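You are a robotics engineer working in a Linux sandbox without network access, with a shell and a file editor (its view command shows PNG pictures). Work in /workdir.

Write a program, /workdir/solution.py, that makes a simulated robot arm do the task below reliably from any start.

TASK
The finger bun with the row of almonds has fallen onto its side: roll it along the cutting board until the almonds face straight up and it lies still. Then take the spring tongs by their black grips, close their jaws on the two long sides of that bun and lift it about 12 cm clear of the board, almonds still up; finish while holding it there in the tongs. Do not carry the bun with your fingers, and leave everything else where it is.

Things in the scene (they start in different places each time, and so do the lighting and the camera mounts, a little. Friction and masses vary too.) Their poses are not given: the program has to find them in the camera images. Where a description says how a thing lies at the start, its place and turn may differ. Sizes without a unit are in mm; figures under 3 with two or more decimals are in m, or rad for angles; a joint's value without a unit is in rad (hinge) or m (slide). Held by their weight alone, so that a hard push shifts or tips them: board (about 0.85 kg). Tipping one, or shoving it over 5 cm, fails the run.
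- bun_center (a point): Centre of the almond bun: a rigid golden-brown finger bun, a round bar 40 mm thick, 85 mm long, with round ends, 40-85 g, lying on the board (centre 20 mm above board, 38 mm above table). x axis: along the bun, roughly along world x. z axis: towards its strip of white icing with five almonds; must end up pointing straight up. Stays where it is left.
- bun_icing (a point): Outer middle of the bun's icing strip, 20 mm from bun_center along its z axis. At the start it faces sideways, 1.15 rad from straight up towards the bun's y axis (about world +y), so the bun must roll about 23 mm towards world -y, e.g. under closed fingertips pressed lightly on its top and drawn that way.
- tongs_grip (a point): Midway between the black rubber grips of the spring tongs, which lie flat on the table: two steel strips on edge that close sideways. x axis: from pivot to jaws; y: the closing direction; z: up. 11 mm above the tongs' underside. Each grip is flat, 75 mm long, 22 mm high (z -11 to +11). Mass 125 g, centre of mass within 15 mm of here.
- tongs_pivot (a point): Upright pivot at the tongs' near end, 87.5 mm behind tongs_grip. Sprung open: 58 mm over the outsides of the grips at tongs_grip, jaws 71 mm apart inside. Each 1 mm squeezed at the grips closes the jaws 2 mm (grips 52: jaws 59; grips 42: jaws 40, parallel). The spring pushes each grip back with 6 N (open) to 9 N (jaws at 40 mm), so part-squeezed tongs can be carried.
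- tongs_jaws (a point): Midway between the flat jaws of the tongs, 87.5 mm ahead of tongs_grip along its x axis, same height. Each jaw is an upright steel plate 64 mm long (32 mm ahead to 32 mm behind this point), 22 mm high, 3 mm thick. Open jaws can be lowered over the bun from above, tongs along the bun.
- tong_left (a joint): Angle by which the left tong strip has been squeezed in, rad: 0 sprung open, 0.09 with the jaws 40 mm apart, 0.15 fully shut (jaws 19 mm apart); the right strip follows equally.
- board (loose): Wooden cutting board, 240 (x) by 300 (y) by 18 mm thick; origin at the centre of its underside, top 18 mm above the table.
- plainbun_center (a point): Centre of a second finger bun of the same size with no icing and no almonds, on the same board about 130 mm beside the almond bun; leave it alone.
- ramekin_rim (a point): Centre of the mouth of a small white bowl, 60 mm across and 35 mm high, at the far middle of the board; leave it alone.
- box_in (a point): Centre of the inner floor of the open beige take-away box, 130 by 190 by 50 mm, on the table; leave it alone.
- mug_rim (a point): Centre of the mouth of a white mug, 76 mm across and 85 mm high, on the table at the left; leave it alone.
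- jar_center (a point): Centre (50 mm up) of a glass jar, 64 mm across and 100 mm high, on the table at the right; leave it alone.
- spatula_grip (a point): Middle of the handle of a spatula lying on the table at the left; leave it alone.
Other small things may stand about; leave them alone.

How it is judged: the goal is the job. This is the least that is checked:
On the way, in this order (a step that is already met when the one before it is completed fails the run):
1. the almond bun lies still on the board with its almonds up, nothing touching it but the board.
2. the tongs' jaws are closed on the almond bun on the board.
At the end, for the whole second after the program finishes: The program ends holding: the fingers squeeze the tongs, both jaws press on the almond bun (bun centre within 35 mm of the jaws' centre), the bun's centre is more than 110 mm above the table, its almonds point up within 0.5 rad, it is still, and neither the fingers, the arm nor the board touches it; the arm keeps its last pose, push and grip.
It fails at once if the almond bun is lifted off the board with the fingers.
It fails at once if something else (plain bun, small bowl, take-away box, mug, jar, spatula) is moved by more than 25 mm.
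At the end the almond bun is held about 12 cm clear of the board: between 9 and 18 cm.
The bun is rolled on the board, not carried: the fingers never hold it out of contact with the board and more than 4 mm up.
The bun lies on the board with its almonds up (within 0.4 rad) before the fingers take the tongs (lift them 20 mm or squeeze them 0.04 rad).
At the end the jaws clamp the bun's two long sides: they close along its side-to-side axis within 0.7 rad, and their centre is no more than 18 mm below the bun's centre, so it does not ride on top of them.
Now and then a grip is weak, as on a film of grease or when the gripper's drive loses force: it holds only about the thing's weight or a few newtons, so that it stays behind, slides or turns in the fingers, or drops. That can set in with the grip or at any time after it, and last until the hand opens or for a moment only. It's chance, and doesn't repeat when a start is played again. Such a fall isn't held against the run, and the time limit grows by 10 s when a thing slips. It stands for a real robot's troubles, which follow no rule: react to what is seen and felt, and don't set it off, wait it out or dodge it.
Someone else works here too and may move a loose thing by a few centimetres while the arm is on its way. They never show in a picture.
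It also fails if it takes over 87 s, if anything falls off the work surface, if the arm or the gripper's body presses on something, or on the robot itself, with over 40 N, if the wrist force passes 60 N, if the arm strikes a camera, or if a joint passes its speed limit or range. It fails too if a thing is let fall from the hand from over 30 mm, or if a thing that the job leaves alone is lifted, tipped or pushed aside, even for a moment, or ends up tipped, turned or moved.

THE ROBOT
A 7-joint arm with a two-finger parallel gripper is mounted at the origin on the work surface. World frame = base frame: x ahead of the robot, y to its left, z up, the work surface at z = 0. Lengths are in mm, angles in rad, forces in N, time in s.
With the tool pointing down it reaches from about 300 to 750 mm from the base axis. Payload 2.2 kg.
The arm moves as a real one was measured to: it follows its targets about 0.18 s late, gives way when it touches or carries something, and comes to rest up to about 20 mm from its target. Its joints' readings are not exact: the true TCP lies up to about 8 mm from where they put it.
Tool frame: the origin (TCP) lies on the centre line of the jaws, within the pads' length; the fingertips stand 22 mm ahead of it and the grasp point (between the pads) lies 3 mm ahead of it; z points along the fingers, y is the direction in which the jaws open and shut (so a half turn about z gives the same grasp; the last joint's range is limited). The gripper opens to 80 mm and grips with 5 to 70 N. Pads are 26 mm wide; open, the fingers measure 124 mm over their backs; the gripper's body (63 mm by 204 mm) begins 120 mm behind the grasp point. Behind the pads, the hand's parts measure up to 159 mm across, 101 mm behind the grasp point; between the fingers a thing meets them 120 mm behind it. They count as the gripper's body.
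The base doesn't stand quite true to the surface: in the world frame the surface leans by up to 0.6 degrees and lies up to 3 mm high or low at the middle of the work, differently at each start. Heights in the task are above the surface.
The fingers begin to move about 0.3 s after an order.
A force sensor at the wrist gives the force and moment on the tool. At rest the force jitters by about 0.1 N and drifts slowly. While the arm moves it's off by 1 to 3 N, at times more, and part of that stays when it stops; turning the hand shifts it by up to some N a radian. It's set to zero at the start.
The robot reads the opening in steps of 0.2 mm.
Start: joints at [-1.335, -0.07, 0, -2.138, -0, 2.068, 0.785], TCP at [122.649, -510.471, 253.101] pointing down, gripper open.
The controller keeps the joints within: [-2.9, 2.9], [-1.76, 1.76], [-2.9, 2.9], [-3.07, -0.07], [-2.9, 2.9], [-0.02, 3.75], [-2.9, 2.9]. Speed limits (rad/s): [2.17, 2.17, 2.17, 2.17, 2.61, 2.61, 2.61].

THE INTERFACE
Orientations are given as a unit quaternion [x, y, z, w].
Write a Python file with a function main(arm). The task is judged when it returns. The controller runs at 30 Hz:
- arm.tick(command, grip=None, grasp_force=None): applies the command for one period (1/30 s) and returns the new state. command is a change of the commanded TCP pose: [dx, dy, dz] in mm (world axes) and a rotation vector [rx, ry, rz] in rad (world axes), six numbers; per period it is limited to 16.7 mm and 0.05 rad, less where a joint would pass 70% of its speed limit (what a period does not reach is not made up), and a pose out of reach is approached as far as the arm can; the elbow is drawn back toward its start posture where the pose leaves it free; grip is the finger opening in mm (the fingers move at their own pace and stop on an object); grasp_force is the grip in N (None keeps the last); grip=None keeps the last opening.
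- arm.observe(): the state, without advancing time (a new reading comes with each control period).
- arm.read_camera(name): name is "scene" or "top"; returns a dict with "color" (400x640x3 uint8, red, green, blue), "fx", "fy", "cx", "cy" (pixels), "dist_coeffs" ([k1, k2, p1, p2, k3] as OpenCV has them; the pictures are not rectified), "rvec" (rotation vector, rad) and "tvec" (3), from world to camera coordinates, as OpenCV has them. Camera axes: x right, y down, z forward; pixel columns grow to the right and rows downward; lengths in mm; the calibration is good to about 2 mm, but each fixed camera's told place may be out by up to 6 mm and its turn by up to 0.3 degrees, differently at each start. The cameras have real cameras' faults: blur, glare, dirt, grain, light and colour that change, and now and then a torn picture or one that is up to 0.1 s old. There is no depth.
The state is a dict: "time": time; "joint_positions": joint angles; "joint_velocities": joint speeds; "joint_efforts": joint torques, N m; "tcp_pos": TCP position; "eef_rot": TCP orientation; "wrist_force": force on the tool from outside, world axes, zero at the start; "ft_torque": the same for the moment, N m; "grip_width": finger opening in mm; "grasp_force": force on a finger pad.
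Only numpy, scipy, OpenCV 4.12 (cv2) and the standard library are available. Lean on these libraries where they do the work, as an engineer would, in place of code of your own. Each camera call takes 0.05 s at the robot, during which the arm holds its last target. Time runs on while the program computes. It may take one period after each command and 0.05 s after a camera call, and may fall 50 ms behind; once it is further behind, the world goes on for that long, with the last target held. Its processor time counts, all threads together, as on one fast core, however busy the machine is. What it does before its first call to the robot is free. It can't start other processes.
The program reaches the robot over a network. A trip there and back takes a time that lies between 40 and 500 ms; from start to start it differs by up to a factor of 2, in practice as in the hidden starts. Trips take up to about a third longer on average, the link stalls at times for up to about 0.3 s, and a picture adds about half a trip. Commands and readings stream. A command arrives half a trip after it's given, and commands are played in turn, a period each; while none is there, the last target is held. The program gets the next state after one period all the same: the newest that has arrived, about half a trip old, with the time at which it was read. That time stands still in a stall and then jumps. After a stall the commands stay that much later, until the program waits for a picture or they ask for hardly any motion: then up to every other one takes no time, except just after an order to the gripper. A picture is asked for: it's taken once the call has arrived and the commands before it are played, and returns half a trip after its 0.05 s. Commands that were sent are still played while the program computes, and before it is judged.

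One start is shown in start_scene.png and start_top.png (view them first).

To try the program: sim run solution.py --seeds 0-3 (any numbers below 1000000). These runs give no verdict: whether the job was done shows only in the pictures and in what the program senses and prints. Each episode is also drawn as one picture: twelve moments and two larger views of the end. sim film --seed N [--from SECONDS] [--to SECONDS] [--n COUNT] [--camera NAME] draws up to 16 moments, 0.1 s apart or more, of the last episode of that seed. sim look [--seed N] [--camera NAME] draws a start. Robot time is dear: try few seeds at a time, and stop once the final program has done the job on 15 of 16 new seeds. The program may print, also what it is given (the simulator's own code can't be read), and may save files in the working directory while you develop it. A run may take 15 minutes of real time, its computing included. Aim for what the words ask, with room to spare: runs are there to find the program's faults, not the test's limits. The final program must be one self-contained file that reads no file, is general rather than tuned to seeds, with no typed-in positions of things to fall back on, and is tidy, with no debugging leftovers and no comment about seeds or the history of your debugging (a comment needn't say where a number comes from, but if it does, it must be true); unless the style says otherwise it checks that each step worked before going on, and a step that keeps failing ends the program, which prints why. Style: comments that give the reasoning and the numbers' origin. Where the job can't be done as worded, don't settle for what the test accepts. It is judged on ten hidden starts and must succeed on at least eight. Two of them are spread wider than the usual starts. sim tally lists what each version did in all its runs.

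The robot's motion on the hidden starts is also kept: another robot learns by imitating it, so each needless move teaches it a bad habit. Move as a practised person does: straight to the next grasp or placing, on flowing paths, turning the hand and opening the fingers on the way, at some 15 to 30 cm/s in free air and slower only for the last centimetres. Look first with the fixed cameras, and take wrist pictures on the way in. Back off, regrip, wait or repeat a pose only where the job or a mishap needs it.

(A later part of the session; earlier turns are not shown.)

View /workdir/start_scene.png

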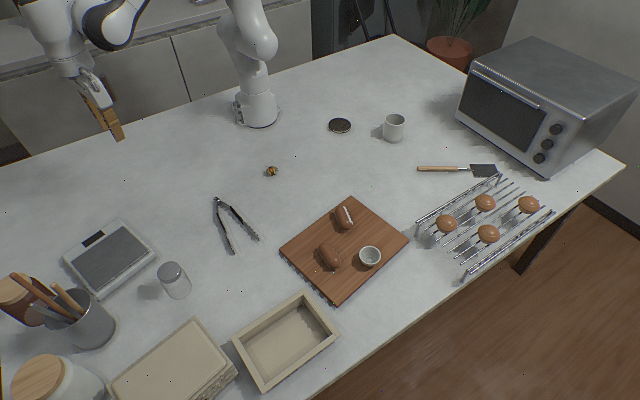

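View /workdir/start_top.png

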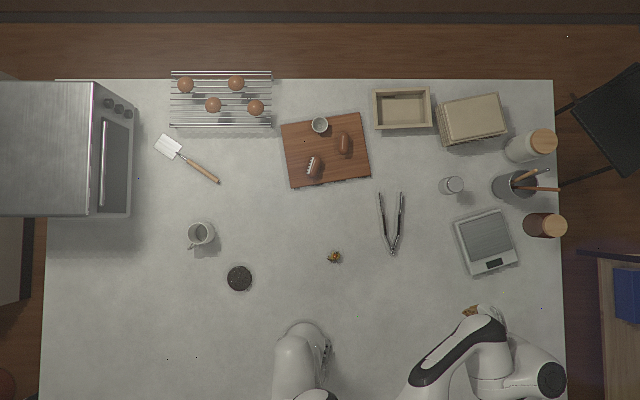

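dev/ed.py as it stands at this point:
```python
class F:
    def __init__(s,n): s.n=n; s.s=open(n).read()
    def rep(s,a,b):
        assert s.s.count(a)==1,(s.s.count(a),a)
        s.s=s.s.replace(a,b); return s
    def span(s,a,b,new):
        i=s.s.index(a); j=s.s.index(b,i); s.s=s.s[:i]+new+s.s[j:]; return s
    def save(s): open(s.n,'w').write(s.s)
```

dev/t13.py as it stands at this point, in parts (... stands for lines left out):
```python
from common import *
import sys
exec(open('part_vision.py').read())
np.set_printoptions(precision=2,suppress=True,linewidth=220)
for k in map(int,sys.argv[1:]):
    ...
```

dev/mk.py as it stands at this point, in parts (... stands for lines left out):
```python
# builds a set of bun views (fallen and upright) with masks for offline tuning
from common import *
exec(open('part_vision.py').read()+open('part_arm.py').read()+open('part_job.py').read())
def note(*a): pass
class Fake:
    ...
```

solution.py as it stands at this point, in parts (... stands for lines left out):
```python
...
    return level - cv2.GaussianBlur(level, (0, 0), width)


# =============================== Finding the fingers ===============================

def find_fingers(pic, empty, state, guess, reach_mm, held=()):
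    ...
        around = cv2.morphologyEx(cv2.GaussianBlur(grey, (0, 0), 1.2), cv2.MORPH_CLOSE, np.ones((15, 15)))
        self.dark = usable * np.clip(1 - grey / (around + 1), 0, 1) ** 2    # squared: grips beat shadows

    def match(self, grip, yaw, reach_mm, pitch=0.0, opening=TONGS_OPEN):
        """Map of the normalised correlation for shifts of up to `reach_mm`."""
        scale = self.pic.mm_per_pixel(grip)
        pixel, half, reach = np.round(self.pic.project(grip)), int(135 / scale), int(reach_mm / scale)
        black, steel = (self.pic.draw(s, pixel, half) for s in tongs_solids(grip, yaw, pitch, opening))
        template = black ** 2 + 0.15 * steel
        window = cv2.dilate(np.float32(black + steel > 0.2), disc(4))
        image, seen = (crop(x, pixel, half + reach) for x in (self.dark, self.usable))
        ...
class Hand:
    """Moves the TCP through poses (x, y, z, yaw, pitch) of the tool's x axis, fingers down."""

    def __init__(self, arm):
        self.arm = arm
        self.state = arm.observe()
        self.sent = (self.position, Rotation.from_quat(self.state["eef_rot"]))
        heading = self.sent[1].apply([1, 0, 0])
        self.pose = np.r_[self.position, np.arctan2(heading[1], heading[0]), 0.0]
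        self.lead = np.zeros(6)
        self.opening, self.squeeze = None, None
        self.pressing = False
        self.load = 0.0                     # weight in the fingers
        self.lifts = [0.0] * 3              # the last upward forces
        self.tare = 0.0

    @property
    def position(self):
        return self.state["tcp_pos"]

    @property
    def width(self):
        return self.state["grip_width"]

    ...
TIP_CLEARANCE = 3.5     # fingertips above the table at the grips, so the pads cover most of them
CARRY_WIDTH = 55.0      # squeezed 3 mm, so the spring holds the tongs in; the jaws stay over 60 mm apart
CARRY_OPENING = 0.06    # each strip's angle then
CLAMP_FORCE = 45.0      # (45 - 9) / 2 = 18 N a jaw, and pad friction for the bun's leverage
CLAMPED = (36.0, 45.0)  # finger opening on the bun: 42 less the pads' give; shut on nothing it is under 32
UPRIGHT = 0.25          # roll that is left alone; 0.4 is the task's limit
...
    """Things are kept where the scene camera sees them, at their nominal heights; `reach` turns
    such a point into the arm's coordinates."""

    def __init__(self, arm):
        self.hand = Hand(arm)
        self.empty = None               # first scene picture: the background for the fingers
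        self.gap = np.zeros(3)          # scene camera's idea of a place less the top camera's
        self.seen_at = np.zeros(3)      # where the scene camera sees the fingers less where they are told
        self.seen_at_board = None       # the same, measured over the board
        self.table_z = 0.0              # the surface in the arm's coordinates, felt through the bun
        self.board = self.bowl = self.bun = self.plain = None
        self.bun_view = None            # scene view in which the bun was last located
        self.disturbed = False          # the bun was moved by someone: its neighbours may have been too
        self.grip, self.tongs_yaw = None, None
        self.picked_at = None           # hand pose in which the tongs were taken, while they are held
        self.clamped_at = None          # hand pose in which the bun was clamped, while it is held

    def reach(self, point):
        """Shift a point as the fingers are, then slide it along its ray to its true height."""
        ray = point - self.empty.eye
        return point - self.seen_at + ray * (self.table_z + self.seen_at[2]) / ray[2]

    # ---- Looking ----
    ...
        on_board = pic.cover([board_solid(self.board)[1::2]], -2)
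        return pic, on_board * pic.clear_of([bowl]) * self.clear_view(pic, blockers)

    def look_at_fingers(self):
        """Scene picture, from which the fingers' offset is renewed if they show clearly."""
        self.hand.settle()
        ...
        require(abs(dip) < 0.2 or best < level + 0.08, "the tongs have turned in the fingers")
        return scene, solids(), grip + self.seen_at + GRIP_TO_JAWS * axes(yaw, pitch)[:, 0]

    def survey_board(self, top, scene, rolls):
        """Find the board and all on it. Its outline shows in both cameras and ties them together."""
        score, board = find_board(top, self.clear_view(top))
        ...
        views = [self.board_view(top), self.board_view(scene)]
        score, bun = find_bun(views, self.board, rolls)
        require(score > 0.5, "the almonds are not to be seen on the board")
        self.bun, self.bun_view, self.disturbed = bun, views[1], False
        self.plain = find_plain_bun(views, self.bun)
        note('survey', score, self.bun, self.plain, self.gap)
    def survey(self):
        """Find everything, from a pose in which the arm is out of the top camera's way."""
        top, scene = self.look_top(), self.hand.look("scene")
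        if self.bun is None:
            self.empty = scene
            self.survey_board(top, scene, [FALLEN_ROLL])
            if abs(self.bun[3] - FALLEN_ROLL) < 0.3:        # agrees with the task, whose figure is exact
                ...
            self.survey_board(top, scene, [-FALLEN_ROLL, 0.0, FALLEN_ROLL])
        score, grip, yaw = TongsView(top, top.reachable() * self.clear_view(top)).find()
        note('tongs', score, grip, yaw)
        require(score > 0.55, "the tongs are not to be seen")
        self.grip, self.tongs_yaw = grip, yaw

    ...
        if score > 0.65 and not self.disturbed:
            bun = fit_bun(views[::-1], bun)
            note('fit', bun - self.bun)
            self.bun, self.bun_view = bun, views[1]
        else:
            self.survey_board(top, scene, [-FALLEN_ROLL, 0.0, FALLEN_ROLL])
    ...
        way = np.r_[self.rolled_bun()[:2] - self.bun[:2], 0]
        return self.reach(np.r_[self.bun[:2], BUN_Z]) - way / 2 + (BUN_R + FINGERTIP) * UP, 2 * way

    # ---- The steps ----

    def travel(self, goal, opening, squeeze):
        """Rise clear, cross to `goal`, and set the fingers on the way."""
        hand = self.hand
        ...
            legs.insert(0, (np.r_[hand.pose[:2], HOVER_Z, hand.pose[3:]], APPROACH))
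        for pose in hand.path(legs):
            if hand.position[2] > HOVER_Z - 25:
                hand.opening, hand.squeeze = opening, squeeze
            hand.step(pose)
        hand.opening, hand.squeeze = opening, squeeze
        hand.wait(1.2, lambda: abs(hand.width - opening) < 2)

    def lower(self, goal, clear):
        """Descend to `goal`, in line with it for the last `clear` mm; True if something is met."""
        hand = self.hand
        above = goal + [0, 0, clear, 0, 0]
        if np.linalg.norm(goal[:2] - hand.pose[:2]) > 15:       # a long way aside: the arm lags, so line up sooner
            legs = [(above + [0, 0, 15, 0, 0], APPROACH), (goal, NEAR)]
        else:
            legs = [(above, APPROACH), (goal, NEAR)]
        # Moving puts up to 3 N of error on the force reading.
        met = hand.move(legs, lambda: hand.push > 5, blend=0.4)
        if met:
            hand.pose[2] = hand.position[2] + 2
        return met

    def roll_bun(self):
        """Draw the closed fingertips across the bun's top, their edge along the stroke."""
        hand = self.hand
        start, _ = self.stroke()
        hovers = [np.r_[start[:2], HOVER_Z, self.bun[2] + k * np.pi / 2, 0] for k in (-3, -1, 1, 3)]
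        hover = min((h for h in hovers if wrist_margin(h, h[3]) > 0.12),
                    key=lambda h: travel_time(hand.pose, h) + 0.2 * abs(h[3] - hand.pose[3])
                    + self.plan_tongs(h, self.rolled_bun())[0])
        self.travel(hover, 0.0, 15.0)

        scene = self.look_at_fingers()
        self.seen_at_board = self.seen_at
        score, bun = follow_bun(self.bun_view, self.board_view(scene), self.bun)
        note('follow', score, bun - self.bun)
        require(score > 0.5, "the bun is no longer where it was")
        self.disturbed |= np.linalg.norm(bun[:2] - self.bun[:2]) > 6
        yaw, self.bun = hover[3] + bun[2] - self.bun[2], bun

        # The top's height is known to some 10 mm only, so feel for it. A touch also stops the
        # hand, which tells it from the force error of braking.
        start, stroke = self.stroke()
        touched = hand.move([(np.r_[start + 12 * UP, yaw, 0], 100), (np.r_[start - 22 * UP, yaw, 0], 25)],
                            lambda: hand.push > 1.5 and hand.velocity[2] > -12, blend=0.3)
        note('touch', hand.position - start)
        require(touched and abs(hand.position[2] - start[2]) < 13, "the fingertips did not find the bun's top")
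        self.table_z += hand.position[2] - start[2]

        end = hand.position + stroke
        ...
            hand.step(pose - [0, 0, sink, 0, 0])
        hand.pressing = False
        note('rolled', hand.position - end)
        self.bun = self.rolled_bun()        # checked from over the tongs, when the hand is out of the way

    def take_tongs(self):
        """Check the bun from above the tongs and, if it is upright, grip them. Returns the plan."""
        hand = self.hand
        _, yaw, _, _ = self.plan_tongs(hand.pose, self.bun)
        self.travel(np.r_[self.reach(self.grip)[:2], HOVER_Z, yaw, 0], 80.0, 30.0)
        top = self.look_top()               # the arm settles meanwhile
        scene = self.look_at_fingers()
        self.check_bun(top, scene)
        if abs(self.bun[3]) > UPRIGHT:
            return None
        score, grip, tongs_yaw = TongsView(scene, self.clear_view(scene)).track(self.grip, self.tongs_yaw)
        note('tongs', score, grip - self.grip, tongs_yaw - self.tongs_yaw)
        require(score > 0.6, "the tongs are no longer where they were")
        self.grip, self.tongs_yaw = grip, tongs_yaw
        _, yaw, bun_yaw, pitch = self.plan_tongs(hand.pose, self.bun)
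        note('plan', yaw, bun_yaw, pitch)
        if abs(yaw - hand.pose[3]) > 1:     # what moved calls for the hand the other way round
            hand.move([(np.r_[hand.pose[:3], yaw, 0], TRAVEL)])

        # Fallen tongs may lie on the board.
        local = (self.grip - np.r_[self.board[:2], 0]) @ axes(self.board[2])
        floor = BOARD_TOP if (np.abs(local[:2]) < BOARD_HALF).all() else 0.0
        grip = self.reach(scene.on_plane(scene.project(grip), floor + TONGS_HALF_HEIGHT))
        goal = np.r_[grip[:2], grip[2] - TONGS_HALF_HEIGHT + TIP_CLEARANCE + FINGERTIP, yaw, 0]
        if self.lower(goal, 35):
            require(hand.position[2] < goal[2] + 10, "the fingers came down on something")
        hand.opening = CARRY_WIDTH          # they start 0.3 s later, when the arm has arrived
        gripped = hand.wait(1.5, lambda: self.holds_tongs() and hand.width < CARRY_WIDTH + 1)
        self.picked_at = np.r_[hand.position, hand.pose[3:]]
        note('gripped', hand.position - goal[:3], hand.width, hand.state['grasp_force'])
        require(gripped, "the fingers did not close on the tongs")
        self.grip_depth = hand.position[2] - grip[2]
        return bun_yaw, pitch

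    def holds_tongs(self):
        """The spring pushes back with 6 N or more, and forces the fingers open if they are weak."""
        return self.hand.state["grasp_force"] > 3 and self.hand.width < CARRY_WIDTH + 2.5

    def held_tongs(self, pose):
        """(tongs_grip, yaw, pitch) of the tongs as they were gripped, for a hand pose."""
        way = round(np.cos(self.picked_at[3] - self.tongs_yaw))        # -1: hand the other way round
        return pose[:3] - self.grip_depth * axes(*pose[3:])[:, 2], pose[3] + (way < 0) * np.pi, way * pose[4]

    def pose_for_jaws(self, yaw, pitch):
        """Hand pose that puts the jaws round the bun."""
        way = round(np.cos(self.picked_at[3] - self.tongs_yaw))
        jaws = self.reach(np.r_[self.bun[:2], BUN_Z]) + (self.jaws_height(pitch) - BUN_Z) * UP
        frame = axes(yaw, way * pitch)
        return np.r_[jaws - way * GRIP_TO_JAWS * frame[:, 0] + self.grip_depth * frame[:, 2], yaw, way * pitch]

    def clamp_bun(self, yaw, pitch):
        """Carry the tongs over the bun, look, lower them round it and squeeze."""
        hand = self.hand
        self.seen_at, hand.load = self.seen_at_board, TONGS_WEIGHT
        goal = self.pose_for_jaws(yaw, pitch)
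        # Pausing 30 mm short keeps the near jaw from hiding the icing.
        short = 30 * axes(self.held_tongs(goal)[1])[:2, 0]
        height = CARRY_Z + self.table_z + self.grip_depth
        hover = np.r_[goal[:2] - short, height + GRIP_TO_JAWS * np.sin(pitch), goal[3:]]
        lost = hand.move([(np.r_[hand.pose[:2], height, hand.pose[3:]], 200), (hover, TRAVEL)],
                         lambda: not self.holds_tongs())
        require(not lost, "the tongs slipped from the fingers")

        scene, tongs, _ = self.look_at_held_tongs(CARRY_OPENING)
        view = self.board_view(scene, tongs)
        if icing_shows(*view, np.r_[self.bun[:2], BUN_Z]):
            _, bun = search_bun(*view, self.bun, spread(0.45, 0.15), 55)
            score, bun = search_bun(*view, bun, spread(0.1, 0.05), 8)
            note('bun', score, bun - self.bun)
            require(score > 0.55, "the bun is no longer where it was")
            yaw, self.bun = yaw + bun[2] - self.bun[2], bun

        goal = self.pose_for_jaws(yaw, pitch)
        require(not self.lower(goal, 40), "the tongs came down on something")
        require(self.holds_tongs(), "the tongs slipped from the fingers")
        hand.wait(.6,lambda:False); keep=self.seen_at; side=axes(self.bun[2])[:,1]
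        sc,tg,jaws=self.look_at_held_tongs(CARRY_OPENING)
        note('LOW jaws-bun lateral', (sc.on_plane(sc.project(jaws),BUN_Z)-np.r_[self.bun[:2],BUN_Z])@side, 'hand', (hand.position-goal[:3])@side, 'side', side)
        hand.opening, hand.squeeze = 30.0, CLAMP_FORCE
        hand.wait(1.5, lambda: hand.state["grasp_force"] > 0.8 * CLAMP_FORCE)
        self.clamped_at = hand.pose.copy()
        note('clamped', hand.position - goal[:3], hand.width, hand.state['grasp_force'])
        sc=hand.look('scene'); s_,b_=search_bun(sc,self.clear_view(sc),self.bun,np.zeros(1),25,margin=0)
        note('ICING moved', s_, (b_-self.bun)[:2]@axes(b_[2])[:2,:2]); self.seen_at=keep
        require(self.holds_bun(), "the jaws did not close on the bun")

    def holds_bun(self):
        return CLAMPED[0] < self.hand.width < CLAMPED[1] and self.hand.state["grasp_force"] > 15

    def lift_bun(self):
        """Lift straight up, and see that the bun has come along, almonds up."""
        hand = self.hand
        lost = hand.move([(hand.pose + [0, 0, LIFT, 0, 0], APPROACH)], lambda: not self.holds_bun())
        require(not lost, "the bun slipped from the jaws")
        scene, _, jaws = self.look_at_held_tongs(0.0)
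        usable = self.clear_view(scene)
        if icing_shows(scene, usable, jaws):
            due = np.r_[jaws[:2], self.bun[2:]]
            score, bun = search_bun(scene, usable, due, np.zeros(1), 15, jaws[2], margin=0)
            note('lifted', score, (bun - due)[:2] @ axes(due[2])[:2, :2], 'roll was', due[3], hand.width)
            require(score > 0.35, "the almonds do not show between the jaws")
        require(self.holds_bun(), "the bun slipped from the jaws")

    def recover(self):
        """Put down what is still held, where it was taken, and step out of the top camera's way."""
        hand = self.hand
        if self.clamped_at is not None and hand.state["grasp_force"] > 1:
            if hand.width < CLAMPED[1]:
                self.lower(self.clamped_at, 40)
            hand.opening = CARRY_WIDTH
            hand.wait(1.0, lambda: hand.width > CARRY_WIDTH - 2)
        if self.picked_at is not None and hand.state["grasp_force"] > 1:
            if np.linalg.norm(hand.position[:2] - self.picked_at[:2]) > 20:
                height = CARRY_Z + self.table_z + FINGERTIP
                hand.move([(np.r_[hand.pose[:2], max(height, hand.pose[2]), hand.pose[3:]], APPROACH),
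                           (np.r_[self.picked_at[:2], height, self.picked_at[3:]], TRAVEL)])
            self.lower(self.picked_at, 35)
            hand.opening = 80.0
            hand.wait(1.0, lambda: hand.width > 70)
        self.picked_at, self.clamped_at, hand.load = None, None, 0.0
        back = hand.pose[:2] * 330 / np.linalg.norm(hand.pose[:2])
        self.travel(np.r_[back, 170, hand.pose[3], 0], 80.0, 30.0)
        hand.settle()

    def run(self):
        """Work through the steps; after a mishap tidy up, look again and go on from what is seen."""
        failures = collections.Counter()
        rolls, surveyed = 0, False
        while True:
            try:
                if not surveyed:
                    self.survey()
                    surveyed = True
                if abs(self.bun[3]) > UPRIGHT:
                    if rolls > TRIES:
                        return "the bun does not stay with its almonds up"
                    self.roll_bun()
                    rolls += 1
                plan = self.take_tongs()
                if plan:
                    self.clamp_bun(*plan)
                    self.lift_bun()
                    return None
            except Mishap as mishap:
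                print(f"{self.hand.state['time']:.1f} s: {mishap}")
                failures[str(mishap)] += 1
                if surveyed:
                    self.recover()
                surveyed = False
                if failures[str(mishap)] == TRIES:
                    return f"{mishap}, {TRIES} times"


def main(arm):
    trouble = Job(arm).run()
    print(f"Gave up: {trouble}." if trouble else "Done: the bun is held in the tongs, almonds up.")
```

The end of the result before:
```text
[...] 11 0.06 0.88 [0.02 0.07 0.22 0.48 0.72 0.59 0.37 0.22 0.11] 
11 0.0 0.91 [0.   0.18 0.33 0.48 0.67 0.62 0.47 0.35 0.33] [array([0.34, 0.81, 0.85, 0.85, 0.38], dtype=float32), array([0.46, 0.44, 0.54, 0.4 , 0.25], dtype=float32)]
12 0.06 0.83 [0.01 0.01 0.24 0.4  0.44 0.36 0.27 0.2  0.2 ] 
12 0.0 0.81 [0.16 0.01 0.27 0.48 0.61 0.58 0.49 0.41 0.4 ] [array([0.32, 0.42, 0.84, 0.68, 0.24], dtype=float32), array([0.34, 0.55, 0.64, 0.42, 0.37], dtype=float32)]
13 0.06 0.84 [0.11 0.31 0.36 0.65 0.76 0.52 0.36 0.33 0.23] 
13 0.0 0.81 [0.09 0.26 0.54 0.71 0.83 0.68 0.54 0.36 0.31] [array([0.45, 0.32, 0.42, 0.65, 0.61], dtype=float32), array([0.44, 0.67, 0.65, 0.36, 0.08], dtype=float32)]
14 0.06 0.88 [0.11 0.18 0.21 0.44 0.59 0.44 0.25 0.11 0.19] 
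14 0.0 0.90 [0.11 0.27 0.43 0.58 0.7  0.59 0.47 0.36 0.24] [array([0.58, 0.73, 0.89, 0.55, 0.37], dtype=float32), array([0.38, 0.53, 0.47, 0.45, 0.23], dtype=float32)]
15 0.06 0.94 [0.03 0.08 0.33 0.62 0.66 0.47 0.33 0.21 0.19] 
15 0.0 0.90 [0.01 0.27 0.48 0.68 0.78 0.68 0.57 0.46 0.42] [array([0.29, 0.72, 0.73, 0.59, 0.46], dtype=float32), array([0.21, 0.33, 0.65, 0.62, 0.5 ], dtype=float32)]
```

```bash
cd /workdir/dev; python3 - <<'E'
from ed import F
f=F('part_vision.py')
f.rep("def match(self, grip, yaw, reach_mm, pitch=0.0, opening=TONGS_OPEN):","def match(self, grip, yaw, reach_mm):").rep("for s in tongs_solids(grip, yaw, pitch, opening))\n        template","for s in tongs_solids(grip, yaw))\n        template")
f.rep("Finding the fingers ==","Finding the hand ==")
f.save()
f=F('part_job.py')
f.span("    def __init__(self, arm):","    def reach(",'''    def __init__(self, arm):
        self.hand = Hand(arm)
        self.empty = None               # first scene picture: the background for the fingers
        self.gap = np.zeros(3)          # scene camera's idea of a place less the top camera's
        self.seen_at = np.zeros(3)      # where the scene camera sees the fingers less where they are told
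        self.seen_at_board = np.zeros(3)    # the same, as measured over the board
        self.table_z = 0.0              # the surface in the arm's coordinates, felt through the bun
        self.board = self.bowl = self.bun = self.plain = None
        self.bun_view = None            # scene view in which the bun was last located
        self.bun_measured = False       # its pose has been seen, not just predicted
        self.disturbed = False          # it was moved or dropped: look at the whole board again
        self.grip = self.tongs_yaw = None       # the tongs, where they last lay
        self.parking = None             # (grip, yaw) where they were first taken: a free place
        self.way = 0                    # while they are held: 1 if jaws lie along tool x, -1 if against
        self.depth = 0.0                # tongs_grip ahead of the TCP
        self.dip = 0.0                  # how far they have turned nose down in the fingers
        self.clamped_at = None          # hand pose in which the bun was clamped

''')
f.span("    def look_at_fingers(","    def survey_board",'''    def look_at_hand(self, opening=None):
        """Scene picture at rest; renews the fingers' offset. `opening` is that of held tongs."""
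        hand = self.hand
        hand.settle()
        scene, seen_at = hand.look("scene"), self.seen_at
        for _ in range(2):              # the second pass has its masks in the right place
            grip, yaw, pitch = self.held_tongs()
            held = tongs_solids(grip + seen_at, yaw, pitch, opening) if self.way else ()
            score, seen_at = find_fingers(scene, self.empty, hand.state, seen_at, *held)
        note('fingers', score, seen_at)
        if score > 0.5:
            self.seen_at = seen_at
        return scene

    def look_at_held_tongs(self, opening):
        """Check that the tongs have not turned in the fingers.
        Returns the picture, and their solids and the middle of their jaws as the camera sees them."""
        scene = self.look_at_hand(opening)
        grip, yaw, pitch = self.held_tongs()
        grip, dips = grip + self.seen_at, spread(1.4, 0.1)
        presence = tongs_presence(scene, self.empty, self.clear_view(scene), grip, yaw, pitch + dips, opening)
        best = presence.argmax()
        note('dip', dips[best], presence[best], presence[len(dips) // 2])
        if abs(dips[best]) > 0.15 and presence[best] > presence[len(dips) // 2] + 0.06:
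            self.dip = dips[best]
            raise Mishap("the tongs have turned in the fingers")
        solids = sum(tongs_solids(grip, yaw, pitch, opening), [])
        return scene, solids, grip + GRIP_TO_JAWS * axes(yaw, pitch)[:, 0]

''')
f.rep("self.bun, self.bun_view, self.disturbed = bun, views[1], False","self.bun, self.bun_view, self.bun_measured, self.disturbed = bun, views[1], True, False")
f.rep("self.bun, self.bun_view = bun, views[1]","self.bun, self.bun_view, self.bun_measured = bun, views[1], True")
f.rep("        if self.bun is None:\n","        if self.bun is None:                                # the bun still lies as the task says\n")
f.rep("score > 0.55, \"the tongs are not to be seen\"","score > 0.5, \"the tongs are not to be seen\"")
f.rep("        scene = self.look_at_fingers()\n        self.seen_at_board","        scene = self.look_at_hand()\n        self.seen_at_board")
f.rep("        self.bun = self.rolled_bun()        # checked from over the tongs, when the hand is out of the way","        self.bun, self.bun_measured = self.rolled_bun(), False      # to be checked from over the tongs")
f.span("    def lower(self","    def roll_bun",'''    def lower(self, goal, clear):
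        """Descend to `goal`, in line with it for the last `clear` mm; True if something is met."""
        hand = self.hand
        if np.linalg.norm(goal[:2] - hand.pose[:2]) > 15:       # the arm lags, so line up sooner
            clear += 15
        # Moving puts up to 3 N of error on the force reading.
        met = hand.move([(goal + [0, 0, clear, 0, 0], APPROACH), (goal, NEAR)], lambda: hand.push > 5, blend=0.4)
        if met:
            hand.pose[2] = hand.position[2] + 2
        return met

    def carry(self, legs, holds):
        """Follow the legs; False as soon as `holds()` has failed for longer than a jolt lasts."""
        recent = collections.deque([True], maxlen=4)

        def lost():
            recent.append(holds())
            return not any(recent)

        return not self.hand.move(legs, lost)

    def holds_tongs(self):
        """The spring pushes back with 6 N or more, and forces the fingers open if they are weak."""
        return self.hand.state["grasp_force"] > 3 and self.hand.width < CARRY_WIDTH + 2.5

    def holds_bun(self):
        return CLAMPED[0] < self.hand.width < CLAMPED[1] and self.hand.state["grasp_force"] > 15

    def held_tongs(self):
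        """(tongs_grip, yaw, pitch) of the tongs, if they are still as they were gripped."""
        yaw, pitch = self.hand.pose[3:]
        return self.hand.position - self.depth * axes(yaw, pitch)[:, 2], yaw + np.pi * (self.way < 0), self.way * pitch

    def pose_for_jaws(self, yaw, pitch):
        """Hand pose that puts the jaws round the bun, for this hand yaw and tongs' pitch."""
        jaws = self.reach(np.r_[self.bun[:2], BUN_Z]) + (self.jaws_height(pitch) - BUN_Z) * UP
        frame = axes(yaw, self.way * pitch)
        return np.r_[jaws - self.way * GRIP_TO_JAWS * frame[:, 0] + self.depth * frame[:, 2], yaw, self.way * pitch]

''')
f.rep("    # ---- The steps ----\n","    # ---- Moves ----\n").rep("    def roll_bun","    # ---- The steps ----\n\n    def roll_bun")
i=f.s.index("    def take_tongs"); f.s=f.s[:i]+'''    def take_tongs(self):
        """Check the bun from above the tongs and, if it is upright, grip them.
        Returns the hand's yaw and the tongs' pitch for the bun, or None if it needs more rolling."""
        hand = self.hand
        _, yaw, _, _ = self.plan_tongs(hand.pose, self.bun)
        self.travel(np.r_[self.reach(self.grip)[:2], HOVER_Z, yaw, 0], 80.0)
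        top = None if self.bun_measured else self.look_top()        # the arm settles meanwhile
        scene = self.look_at_hand()
        if top:
            self.check_bun(top, scene)
        if abs(self.bun[3]) > UPRIGHT:
            return None
        score, grip, tongs_yaw = TongsView(scene, self.clear_view(scene)).track(self.grip, self.tongs_yaw)
        note('tongs', score, grip - self.grip, tongs_yaw - self.tongs_yaw)
        require(score > 0.5, "the tongs are no longer where they were")
        self.grip, self.tongs_yaw = grip, tongs_yaw
        _, yaw, bun_yaw, pitch = self.plan_tongs(hand.pose, self.bun)
        note('plan', yaw, bun_yaw, pitch)
        if abs(yaw - hand.pose[3]) > 1:     # what has moved calls for the hand the other way round
            hand.move([(np.r_[hand.pose[:3], yaw, 0], TRAVEL)])

        # Fallen tongs may lie on the board, or lean on its edge.
        local = (grip - np.r_[self.board[:2], 0]) @ axes(self.board[2])
        floor = BOARD_TOP if (np.abs(local[:2]) - BOARD_HALF).max() < 20 else 0.0
        grip = self.reach(scene.on_plane(scene.project(grip), floor + TONGS_HALF_HEIGHT))
        goal = np.r_[grip + (TIP_CLEARANCE + FINGERTIP - TONGS_HALF_HEIGHT) * UP, yaw, 0]
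        if self.lower(goal, 35):
            require(hand.position[2] < goal[2] + 10, "the fingers came down on something")
        hand.opening = CARRY_WIDTH          # they start 0.3 s later, when the arm has arrived
        gripped = hand.wait(1.5, lambda: self.holds_tongs() and hand.width < CARRY_WIDTH + 1)
        note('gripped', hand.position - goal[:3], hand.width, hand.state['grasp_force'])
        self.way, self.depth = round(np.cos(yaw - tongs_yaw)), hand.position[2] - grip[2]
        self.parking = self.parking or (self.grip, tongs_yaw)
        require(gripped, "the fingers did not close on the tongs")
        return bun_yaw, pitch

    def clamp_bun(self, yaw, pitch):
        """Carry the tongs over the bun, look, lower them round it and squeeze."""
        hand = self.hand
        self.seen_at, hand.load = self.seen_at_board, TONGS_WEIGHT
        goal = self.pose_for_jaws(yaw, pitch)
        short = 30 * self.way * axes(yaw)[:2, 0]        # keeps the near jaw from hiding the icing
        height = CARRY_Z + self.table_z + self.depth
        hover = np.r_[goal[:2] - short, height + GRIP_TO_JAWS * np.sin(pitch), goal[3:]]
        legs = [(np.r_[hand.pose[:2], height, hand.pose[3:]], 200), (hover, TRAVEL)]
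        require(self.carry(legs, self.holds_tongs), "the tongs slipped from the fingers")

        # Jaws that close off centre roll the bun by 0.05 rad a millimetre, so aim once more.
        scene, tongs, _ = self.look_at_held_tongs(CARRY_OPENING)
        view = self.board_view(scene, tongs)
        if icing_shows(*view, np.r_[self.bun[:2], BUN_Z]):
            _, bun = search_bun(*view, self.bun, spread(0.45, 0.15), 55)
            score, bun = search_bun(*view, bun, spread(0.1, 0.05), 8)
            note('bun', score, bun - self.bun)
            require(score > 0.55, "the bun is no longer where it was")
            yaw, self.bun = yaw + bun[2] - self.bun[2], bun

        goal = self.pose_for_jaws(yaw, pitch)
        require(self.holds_tongs(), "the tongs slipped from the fingers")
        require(not self.lower(goal, 32), "the tongs came down on something")
        require(self.holds_tongs(), "the tongs slipped from the fingers")
        hand.opening, hand.squeeze = 30.0, CLAMP_FORCE
        hand.wait(1.5, lambda: hand.state["grasp_force"] > 0.8 * CLAMP_FORCE)
        self.clamped_at = goal
        note('clamped', hand.position - goal[:3], hand.width, hand.state['grasp_force'])
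        require(self.holds_bun(), "the jaws did not close on the bun")

    def lift_bun(self):
        """Lift straight up, and see that the bun has come along, almonds up."""
        legs = [(self.hand.pose + [0, 0, LIFT, 0, 0], APPROACH)]
        require(self.carry(legs, self.holds_bun), "the bun slipped from the jaws")
        scene, tongs, jaws = self.look_at_held_tongs(0.0)
        near_jaw = min(tongs[-2:], key=lambda jaw: np.linalg.norm(jaw.mean(0) - scene.eye))
        usable = self.clear_view(scene) * scene.clear_of([near_jaw], 1)     # its ribs look like almonds
        if icing_shows(scene, usable, jaws):
            scores = [search_bun(scene, usable, np.r_[jaws[:2], self.bun[2], roll, self.bun[4:]], np.zeros(1), 12,
                                 jaws[2], margin=0)[0] for roll in spread(0.3, 0.3)]
            note('lifted', np.array(scores), 'roll was', self.bun[3])
            require(max(scores) > 0.45, "the almonds do not show between the jaws")
        require(self.holds_bun(), "the bun slipped from the jaws")

    # ---- After a mishap ----

    def set_down(self, goal, lever):
        """Lower the tongs to hand pose `goal`. If they have turned in the fingers, the end that
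        hangs `lever` from the grips lands first, and the hand swings down about it to level them."""
        hand = self.hand
        ahead = np.sign(self.dip) * self.way * axes(goal[3])[:, 0]
        arc = [goal + np.r_[lever * ((1 - np.cos(a)) * ahead + np.sin(a) * UP), 0, 0]
               for a in np.linspace(abs(self.dip), 0, 5)]
        legs = [(arc[0] + [0, 0, 30, 0, 0], APPROACH)] + [(pose, NEAR) for pose in arc]
        if hand.move(legs, lambda: hand.push > 18):
            hand.pose[2] = hand.position[2]
        hand.settle()
        self.dip = 0.0

    def recover(self):
        """Put down what is still held. Returns whether it is known where the tongs are."""
        hand = self.hand
        if self.clamped_at is not None:
            if self.holds_bun():
                hand.squeeze = 22.0         # still holds the bun, but lets the tongs turn back
                self.set_down(self.clamped_at, GRIP_TO_JAWS)
            hand.opening = CARRY_WIDTH
            hand.wait(1.0, lambda: hand.width > CARRY_WIDTH - 1)
        known = False
        if self.way:
            stayed = np.linalg.norm(hand.position[:2] - self.reach(self.grip)[:2]) < 20
            held = hand.state["grasp_force"] > 1 or hand.width > CARRY_WIDTH + 2.5
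            if held and not (stayed and hand.position[2] < 50):
                self.park_tongs()
            known = held or (stayed and self.clamped_at is None)
            self.bun_measured, self.disturbed = stayed and self.clamped_at is None, not stayed
            hand.opening = 80.0             # opening also renews a grip that has gone weak
            hand.wait(1.0, lambda: hand.width > 70)
        self.way, self.dip, self.clamped_at, hand.load = 0, 0.0, None, 0.0
        return known

    def park_tongs(self):
        """Lay the tongs back where they first lay; end for end they take up the same room."""
        hand = self.hand
        self.grip, yaw = self.parking
        place = self.reach(self.grip) + self.depth * UP
        yaw = min((y for y in wrap(yaw) + np.pi * spread(2, 1) if wrist_margin(place, y) > 0.06),
                  key=lambda y: abs(y - hand.pose[3]))
        self.tongs_yaw = yaw + np.pi * (self.way < 0)
        height = CARRY_Z + self.table_z + self.depth + 120 * abs(np.sin(self.dip))
        if np.linalg.norm(hand.pose[:2] - place[:2]) > 20:
            hand.move([(np.r_[hand.pose[:2], max(height, hand.pose[2]), hand.pose[3:]], APPROACH),
                       (np.r_[place[:2], height, yaw, 0], TRAVEL)])
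        self.set_down(np.r_[place, yaw, 0], GRIP_TO_JAWS + JAW_HALF_LENGTH)

    def step_back(self):
        """Draw in towards the base, to near the least reach, out of the top camera's way."""
        hand = self.hand
        self.travel(np.r_[hand.pose[:2] * 330 / np.linalg.norm(hand.pose[:2]), 170, hand.pose[3], 0], 80.0)
        hand.settle()

    def run(self):
        """Work through the steps; after a mishap tidy up, look again and go on from what is seen.
        Returns None when the job is done, or else the reason for giving up."""
        failures, rolls, known = collections.Counter(), 0, False
        while True:
            try:
                if not known:
                    if self.bun is not None and self.hand.pose[2] < 150 or np.hypot(*self.hand.pose[:2]) > 0 and False:
                        pass
                    self.survey()
                    known = True
                if abs(self.bun[3]) > UPRIGHT:
                    if rolls > TRIES:
                        return "the bun does not stay with its almonds up"
                    self.roll_bun()
                    rolls += 1
                plan = self.take_tongs()
                if plan:
                    self.clamp_bun(*plan)
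                    self.lift_bun()
                    return None
            except Mishap as mishap:
                print(f"{self.hand.state['time']:.1f} s: {mishap}")
                failures[str(mishap)] += 1
                if known:               # otherwise the survey itself failed, and needs only new pictures
                    known = self.recover()
                    if not known:
                        self.step_back()
                if failures[str(mishap)] == TRIES:
                    return f"{mishap}, {TRIES} times"


def main(arm):
    trouble = Job(arm).run()
    print(f"Gave up: {trouble}." if trouble else "Done: the bun is held in the tongs, almonds up.")
'''
f.rep("""                    if self.bun is not None and self.hand.pose[2] < 150 or np.hypot(*self.hand.pose[:2]) > 0 and False:
                        pass
""","")
f.rep("def travel(self, goal, opening, squeeze):","def travel(self, goal, opening):").rep("self.travel(hover, 0.0, 15.0)","self.travel(hover, 0.0)")
f.s=f.s.replace("hand.opening, hand.squeeze = opening, squeeze","hand.opening, hand.squeeze = opening, CARRY_FORCE")
f.rep("CLAMP_FORCE = 45.0 ","CARRY_FORCE = 25.0      # well over the spring's 9 N\nCLAMP_FORCE = 45.0 ")
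f.save()
E
cat > build.sh <<'E'
cd /workdir/dev; cat part_vision.py part_arm.py part_job.py | grep -v '^ *note(' > ../solution.py; cat part_vision.py part_arm.py part_job.py rec.py > try.py
E
sh build.sh; cd ..; sim run dev/try.py --seeds 12,10,11,13,14,15
```

```text
seed 12: ran (21.55 s, 0.87 s of it while the program computed)
  peaks (forces smoothed over 0.04 s; joint_speed as a share of its limit): {'wrist_N': 5.29, 'joint_speed': 0.46}
  printed:
    0.0 survey 0.67 [489.26  94.1    0.28   1.25   0.25  -1.1 ] [486.95 258.28   0.34] [ 6.12 -9.47  0.  ]
    0.0 tongs 0.87 [ 575.36 -294.92   11.  ] 1.34
    4.8 fingers 0.80 [-6.48 -2.8   3.16]
    4.8 follow 0.99 [ 0.07 -0.01 -0.    0.    0.    0.  ]
    6.3 touch [-0.85 -1.03  2.9 ]
    8.0 rolled [-0.78  0.01 -3.32]
    10.5 fingers 0.95 [1.32 2.67 0.34]
    10.5 check 0.88 [-0.09 -0.09  0.    0.    0.    0.  ]
    10.5 fit [ 1.21  0.47  0.   -0.04 -0.08  0.39]
    10.5 tongs 0.88 [-1.13  3.82 -0.  ] -0.01
    10.5 plan 1.33 0.28 0.00
    13.0 gripped [ 1.47 -0.08  1.61] 55.58 6.29
    16.0 fingers 0.92 [ 2.56 -2.29 -2.84]
    16.0 dip 0.00 0.51 0.51
    16.0 bun 0.94 [ 0.4  -0.97  0.    0.    0.    0.  ]
    18.5 clamped [ 0.3  -1.1   0.92] 39.41 44.97
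    20.0 fingers 0.91 [ 2.84 -2.06 -2.93]
    20.0 dip 0.10 0.55 0.55
    20.0 lifted [0.84 0.73 0.41] roll was -0.04
    Done: the bun is held in the tongs, almonds up.
    run 16
seed 10: ran (22.41 s, 0.92 s of it while the program computed)
  peaks (forces smoothed over 0.04 s; joint_speed as a share of its limit): {'wrist_N': 5.81, 'joint_speed': 0.6}
  printed:
    0.0 survey 0.88 [625.68  -4.56  -0.07   1.18  -0.72   0.53] [632.07 104.5   -0.06] [2.44 6.13 0.  ]
    0.0 tongs 0.87 [ 506.42 -315.2    11.  ] -2.76
    4.7 fingers 0.86 [0.56 2.17 0.72]
    4.7 follow 0.94 [-0.16 -0.09  0.    0.    0.    0.  ]
    6.2 touch [-0.32 -2.56  4.34]
    7.9 rolled [ 1.19 -0.24 -0.08]
    10.7 fingers 0.96 [3.23 8.72 2.22]
    10.7 check 0.89 [ 2.21  0.19 -0.    0.    0.    0.  ]
    10.7 fit [ 2.59 -0.14 -0.   -0.06 -0.13  0.12]
    10.7 tongs 0.91 [ 2.6  -1.75  0.  ] -0.01
    10.7 plan 0.37 3.07 0.00
    13.2 gripped [-0.97 -0.93 -0.25] 55.89 5.75
    16.7 fingers 0.93 [2.08 4.79 1.01]
    16.7 dip 0.00 0.65 0.65
    16.7 bun 0.84 [-0.14 -0.37  0.01  0.    0.    0.  ]
    19.3 clamped [-1.25 -1.15 -1.22] 39.56 38.42
    20.8 fingers 0.92 [2.5  3.66 0.15]
    20.8 dip 0.00 0.78 0.78
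    20.8 lifted [0.67 0.88 0.79] roll was -0.06
    Done: the bun is held in the tongs, almonds up.
    run 18
seed 11: ran (22.39 s, 0.92 s of it while the program computed)
  peaks (forces smoothed over 0.04 s; joint_speed as a share of its limit): {'wrist_N': 7.36, 'joint_speed': 0.65}
  printed:
    0.0 survey 0.82 [499.45  95.04   0.03   1.22  -0.11  -0.55] [558.22  13.1    0.19] [ 3.94 -5.08  0.  ]
    0.0 tongs 0.84 [ 552.98 -256.63   11.  ] -2.93
    4.5 fingers 0.82 [-10.38  -5.04   5.02]
    4.5 follow 0.96 [-0.81 -0.02  0.    0.    0.    0.  ]
    6.3 touch [-1.25 -1.42 -1.01]
    7.8 rolled [ 1.07  0.36 -1.93]
    10.4 fingers 0.91 [-3.56 -0.94  2.1 ]
    10.4 check 0.91 [ 4.54 -3.64  0.02  0.    0.    0.  ]
    10.4 fit [ 4.34 -1.79  0.01 -0.07 -0.26  0.1 ]
    10.4 tongs 0.90 [-0.37 -0.08 -0.  ] -0.01
    10.4 plan 0.21 3.19 0.00
    12.9 gripped [-0.32 -1.67  0.27] 55.73 6.04
    16.7 fingers 0.83 [-7.01 -5.67  2.32]
    16.7 dip 0.00 0.53 0.53
    16.7 bun 0.95 [ 0.23 -0.48  0.01  0.    0.    0.  ]
    19.1 clamped [-1.3  -1.35  0.13] 39.56 44.92
    20.7 fingers 0.75 [-6.36 -5.35  2.  ]
    20.7 dip 0.00 0.59 0.59
    20.7 lifted [0.87 0.86 0.59] roll was -0.07
    Done: the bun is held in the tongs, almonds up.
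    run 17
seed 13: ran (23.77 s, 0.92 s of it while the program computed)
  peaks (forces smoothed over 0.04 s; joint_speed as a share of its limit): {'wrist_N': 5.01, 'joint_speed': 0.27}; upsets: ['tongs was moved 32 mm at 2.1 s']
  printed:
    0.0 survey 0.78 [575.95  66.58  -0.67   1.18  -0.07   0.56] [610.74 197.44  -0.23] [-7.   -3.96  0.  ]
    0.0 tongs 0.88 [ 436.91 -380.63   11.  ] -0.49
    4.8 fingers 0.81 [-4.18 -2.46  1.94]
    4.8 follow 0.95 [ 0.25 -0.08  0.01  0.    0.    0.  ]
    6.1 touch [-0.33 -2.22  3.37]
    8.0 rolled [ 3.94 -2.22 -1.02]
    10.7 fingers 0.96 [-0.23  4.55  2.5 ]
    10.7 check 0.88 [ 6.21 -1.61 -0.    0.    0.    0.  ]
    10.7 fit [ 6.45 -1.34  0.   -0.02  0.07  0.05]
    10.7 tongs 0.88 [-15.42 -24.11   0.  ] 0.00
    10.7 plan -0.49 -0.66 0.00
    13.7 gripped [-0.04 -0.04 -0.75] 55.11 5.81
    17.5 fingers 0.91 [-1.54 -3.65 -0.68]
    17.5 dip 0.00 0.51 0.51
    17.5 bun 0.92 [ 0.05 -0.6   0.    0.    0.    0.  ]
    20.2 clamped [-0.3  -1.55 -0.9 ] 39.41 44.99
    21.9 fingers 0.86 [-1.82 -2.41  0.16]
    21.9 dip 0.00 0.62 0.62
    21.9 lifted [0.64 0.84 0.8 ] roll was -0.02
    Done: the bun is held in the tongs, almonds up.
    run 19
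seed 14: ran (21.12 s, 0.87 s of it while the program computed)
  peaks (forces smoothed over 0.04 s; joint_speed as a share of its limit): {'wrist_N': 5.05, 'joint_speed': 0.66}
  printed:
    0.0 survey 0.83 [494.19  52.15   0.44   1.2    0.78  -0.64] [564.82 -66.75  -0.01] [0.32 0.08 0.  ]
    0.0 tongs 0.79 [ 522.72 -323.45   11.  ] 0.74
    4.3 fingers 0.91 [-3.19  0.46  2.49]
    4.3 follow 0.89 [-0.08 -0.03  0.    0.    0.    0.  ]
    5.8 touch [-1.85 -1.23  1.29]
    7.3 rolled [-0.81  0.42  0.55]
    10.1 fingers 0.93 [-0.57  6.47  3.75]
    10.1 check 0.88 [ 3.24 -5.44  0.    0.    0.    0.  ]
    10.1 fit [ 2.15 -3.55  0.   -0.08  0.36 -0.13]
    10.1 tongs 0.90 [-1.12 -1.85  0.  ] -0.01
    10.1 plan 0.73 0.45 0.00
    12.5 gripped [-0.49 -0.83  1.32] 55.89 5.93
    15.2 fingers 0.93 [-3.74  2.59  3.98]
    15.2 dip 0.00 0.76 0.76
    15.2 bun 0.92 [ 0.38 -0.24  0.    0.    0.    0.  ]
    17.8 clamped [-0.43 -1.11  0.44] 39.41 44.97
    19.4 fingers 0.93 [-3.63  2.52  3.87]
    19.4 dip 0.00 0.81 0.81
    19.4 lifted [0.85 0.8  0.7 ] roll was -0.08
    Done: the bun is held in the tongs, almonds up.
    run 20
seed 15: ran (21.64 s, 0.92 s of it while the program computed)
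  peaks (forces smoothed over 0.04 s; joint_speed as a share of its limit): {'wrist_N': 5.25, 'joint_speed': 0.61}
  printed:
    0.0 survey 0.80 [594.47 155.26  -0.07   1.18   0.38  -0.81] [570.01  -6.48  -0.16] [ 3.31 -3.69  0.  ]
    0.0 tongs 0.85 [ 549.29 -303.32   11.  ] 0.02
    5.0 fingers 0.95 [-3.45 -2.69  0.95]
    5.0 follow 0.92 [ 0.3  -0.36 -0.01  0.    0.    0.  ]
    6.2 touch [-1.93 -3.22  2.58]
    7.9 rolled [ 2.29  0.54 -1.65]
    10.9 fingers 0.96 [0.85 3.24 1.22]
    10.9 check 0.91 [ 2.65 -2.46  0.03  0.    0.    0.  ]
    10.9 fit [ 2.39 -0.11  0.02 -0.08 -0.18  0.21]
    10.9 tongs 0.87 [ 2.83 -1.32 -0.  ] -0.01
    10.9 plan 0.01 -0.06 0.00
    13.5 gripped [-0.88 -0.18 -0.38] 55.89 5.71
    16.4 fingers 0.90 [-0.13 -1.82 -0.93]
    16.4 dip 0.00 0.70 0.70
    16.4 bun 0.95 [ 0.09 -0.49  0.01  0.    0.    0.  ]
    18.7 clamped [ 0.16 -1.34 -0.36] 39.25 45.09
    20.1 fingers 0.90 [ 0.27 -3.38 -2.1 ]
    20.1 dip 0.00 0.72 0.72
    20.1 lifted [0.85 0.87 0.79] roll was -0.08
    Done: the bun is held in the tongs, almonds up.
    run 21
seed 10 drawn, picture: /workdir/pics/film_51_10.png
seed 11 drawn, picture: /workdir/pics/film_51_11.png
seed 12 drawn, picture: /workdir/pics/film_51_12.png
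seed 13 drawn, picture: /workdir/pics/film_51_13.png
seed 14 drawn, picture: /workdir/pics/film_51_14.png
seed 15 drawn, picture: /workdir/pics/film_51_15.png
6 run
```

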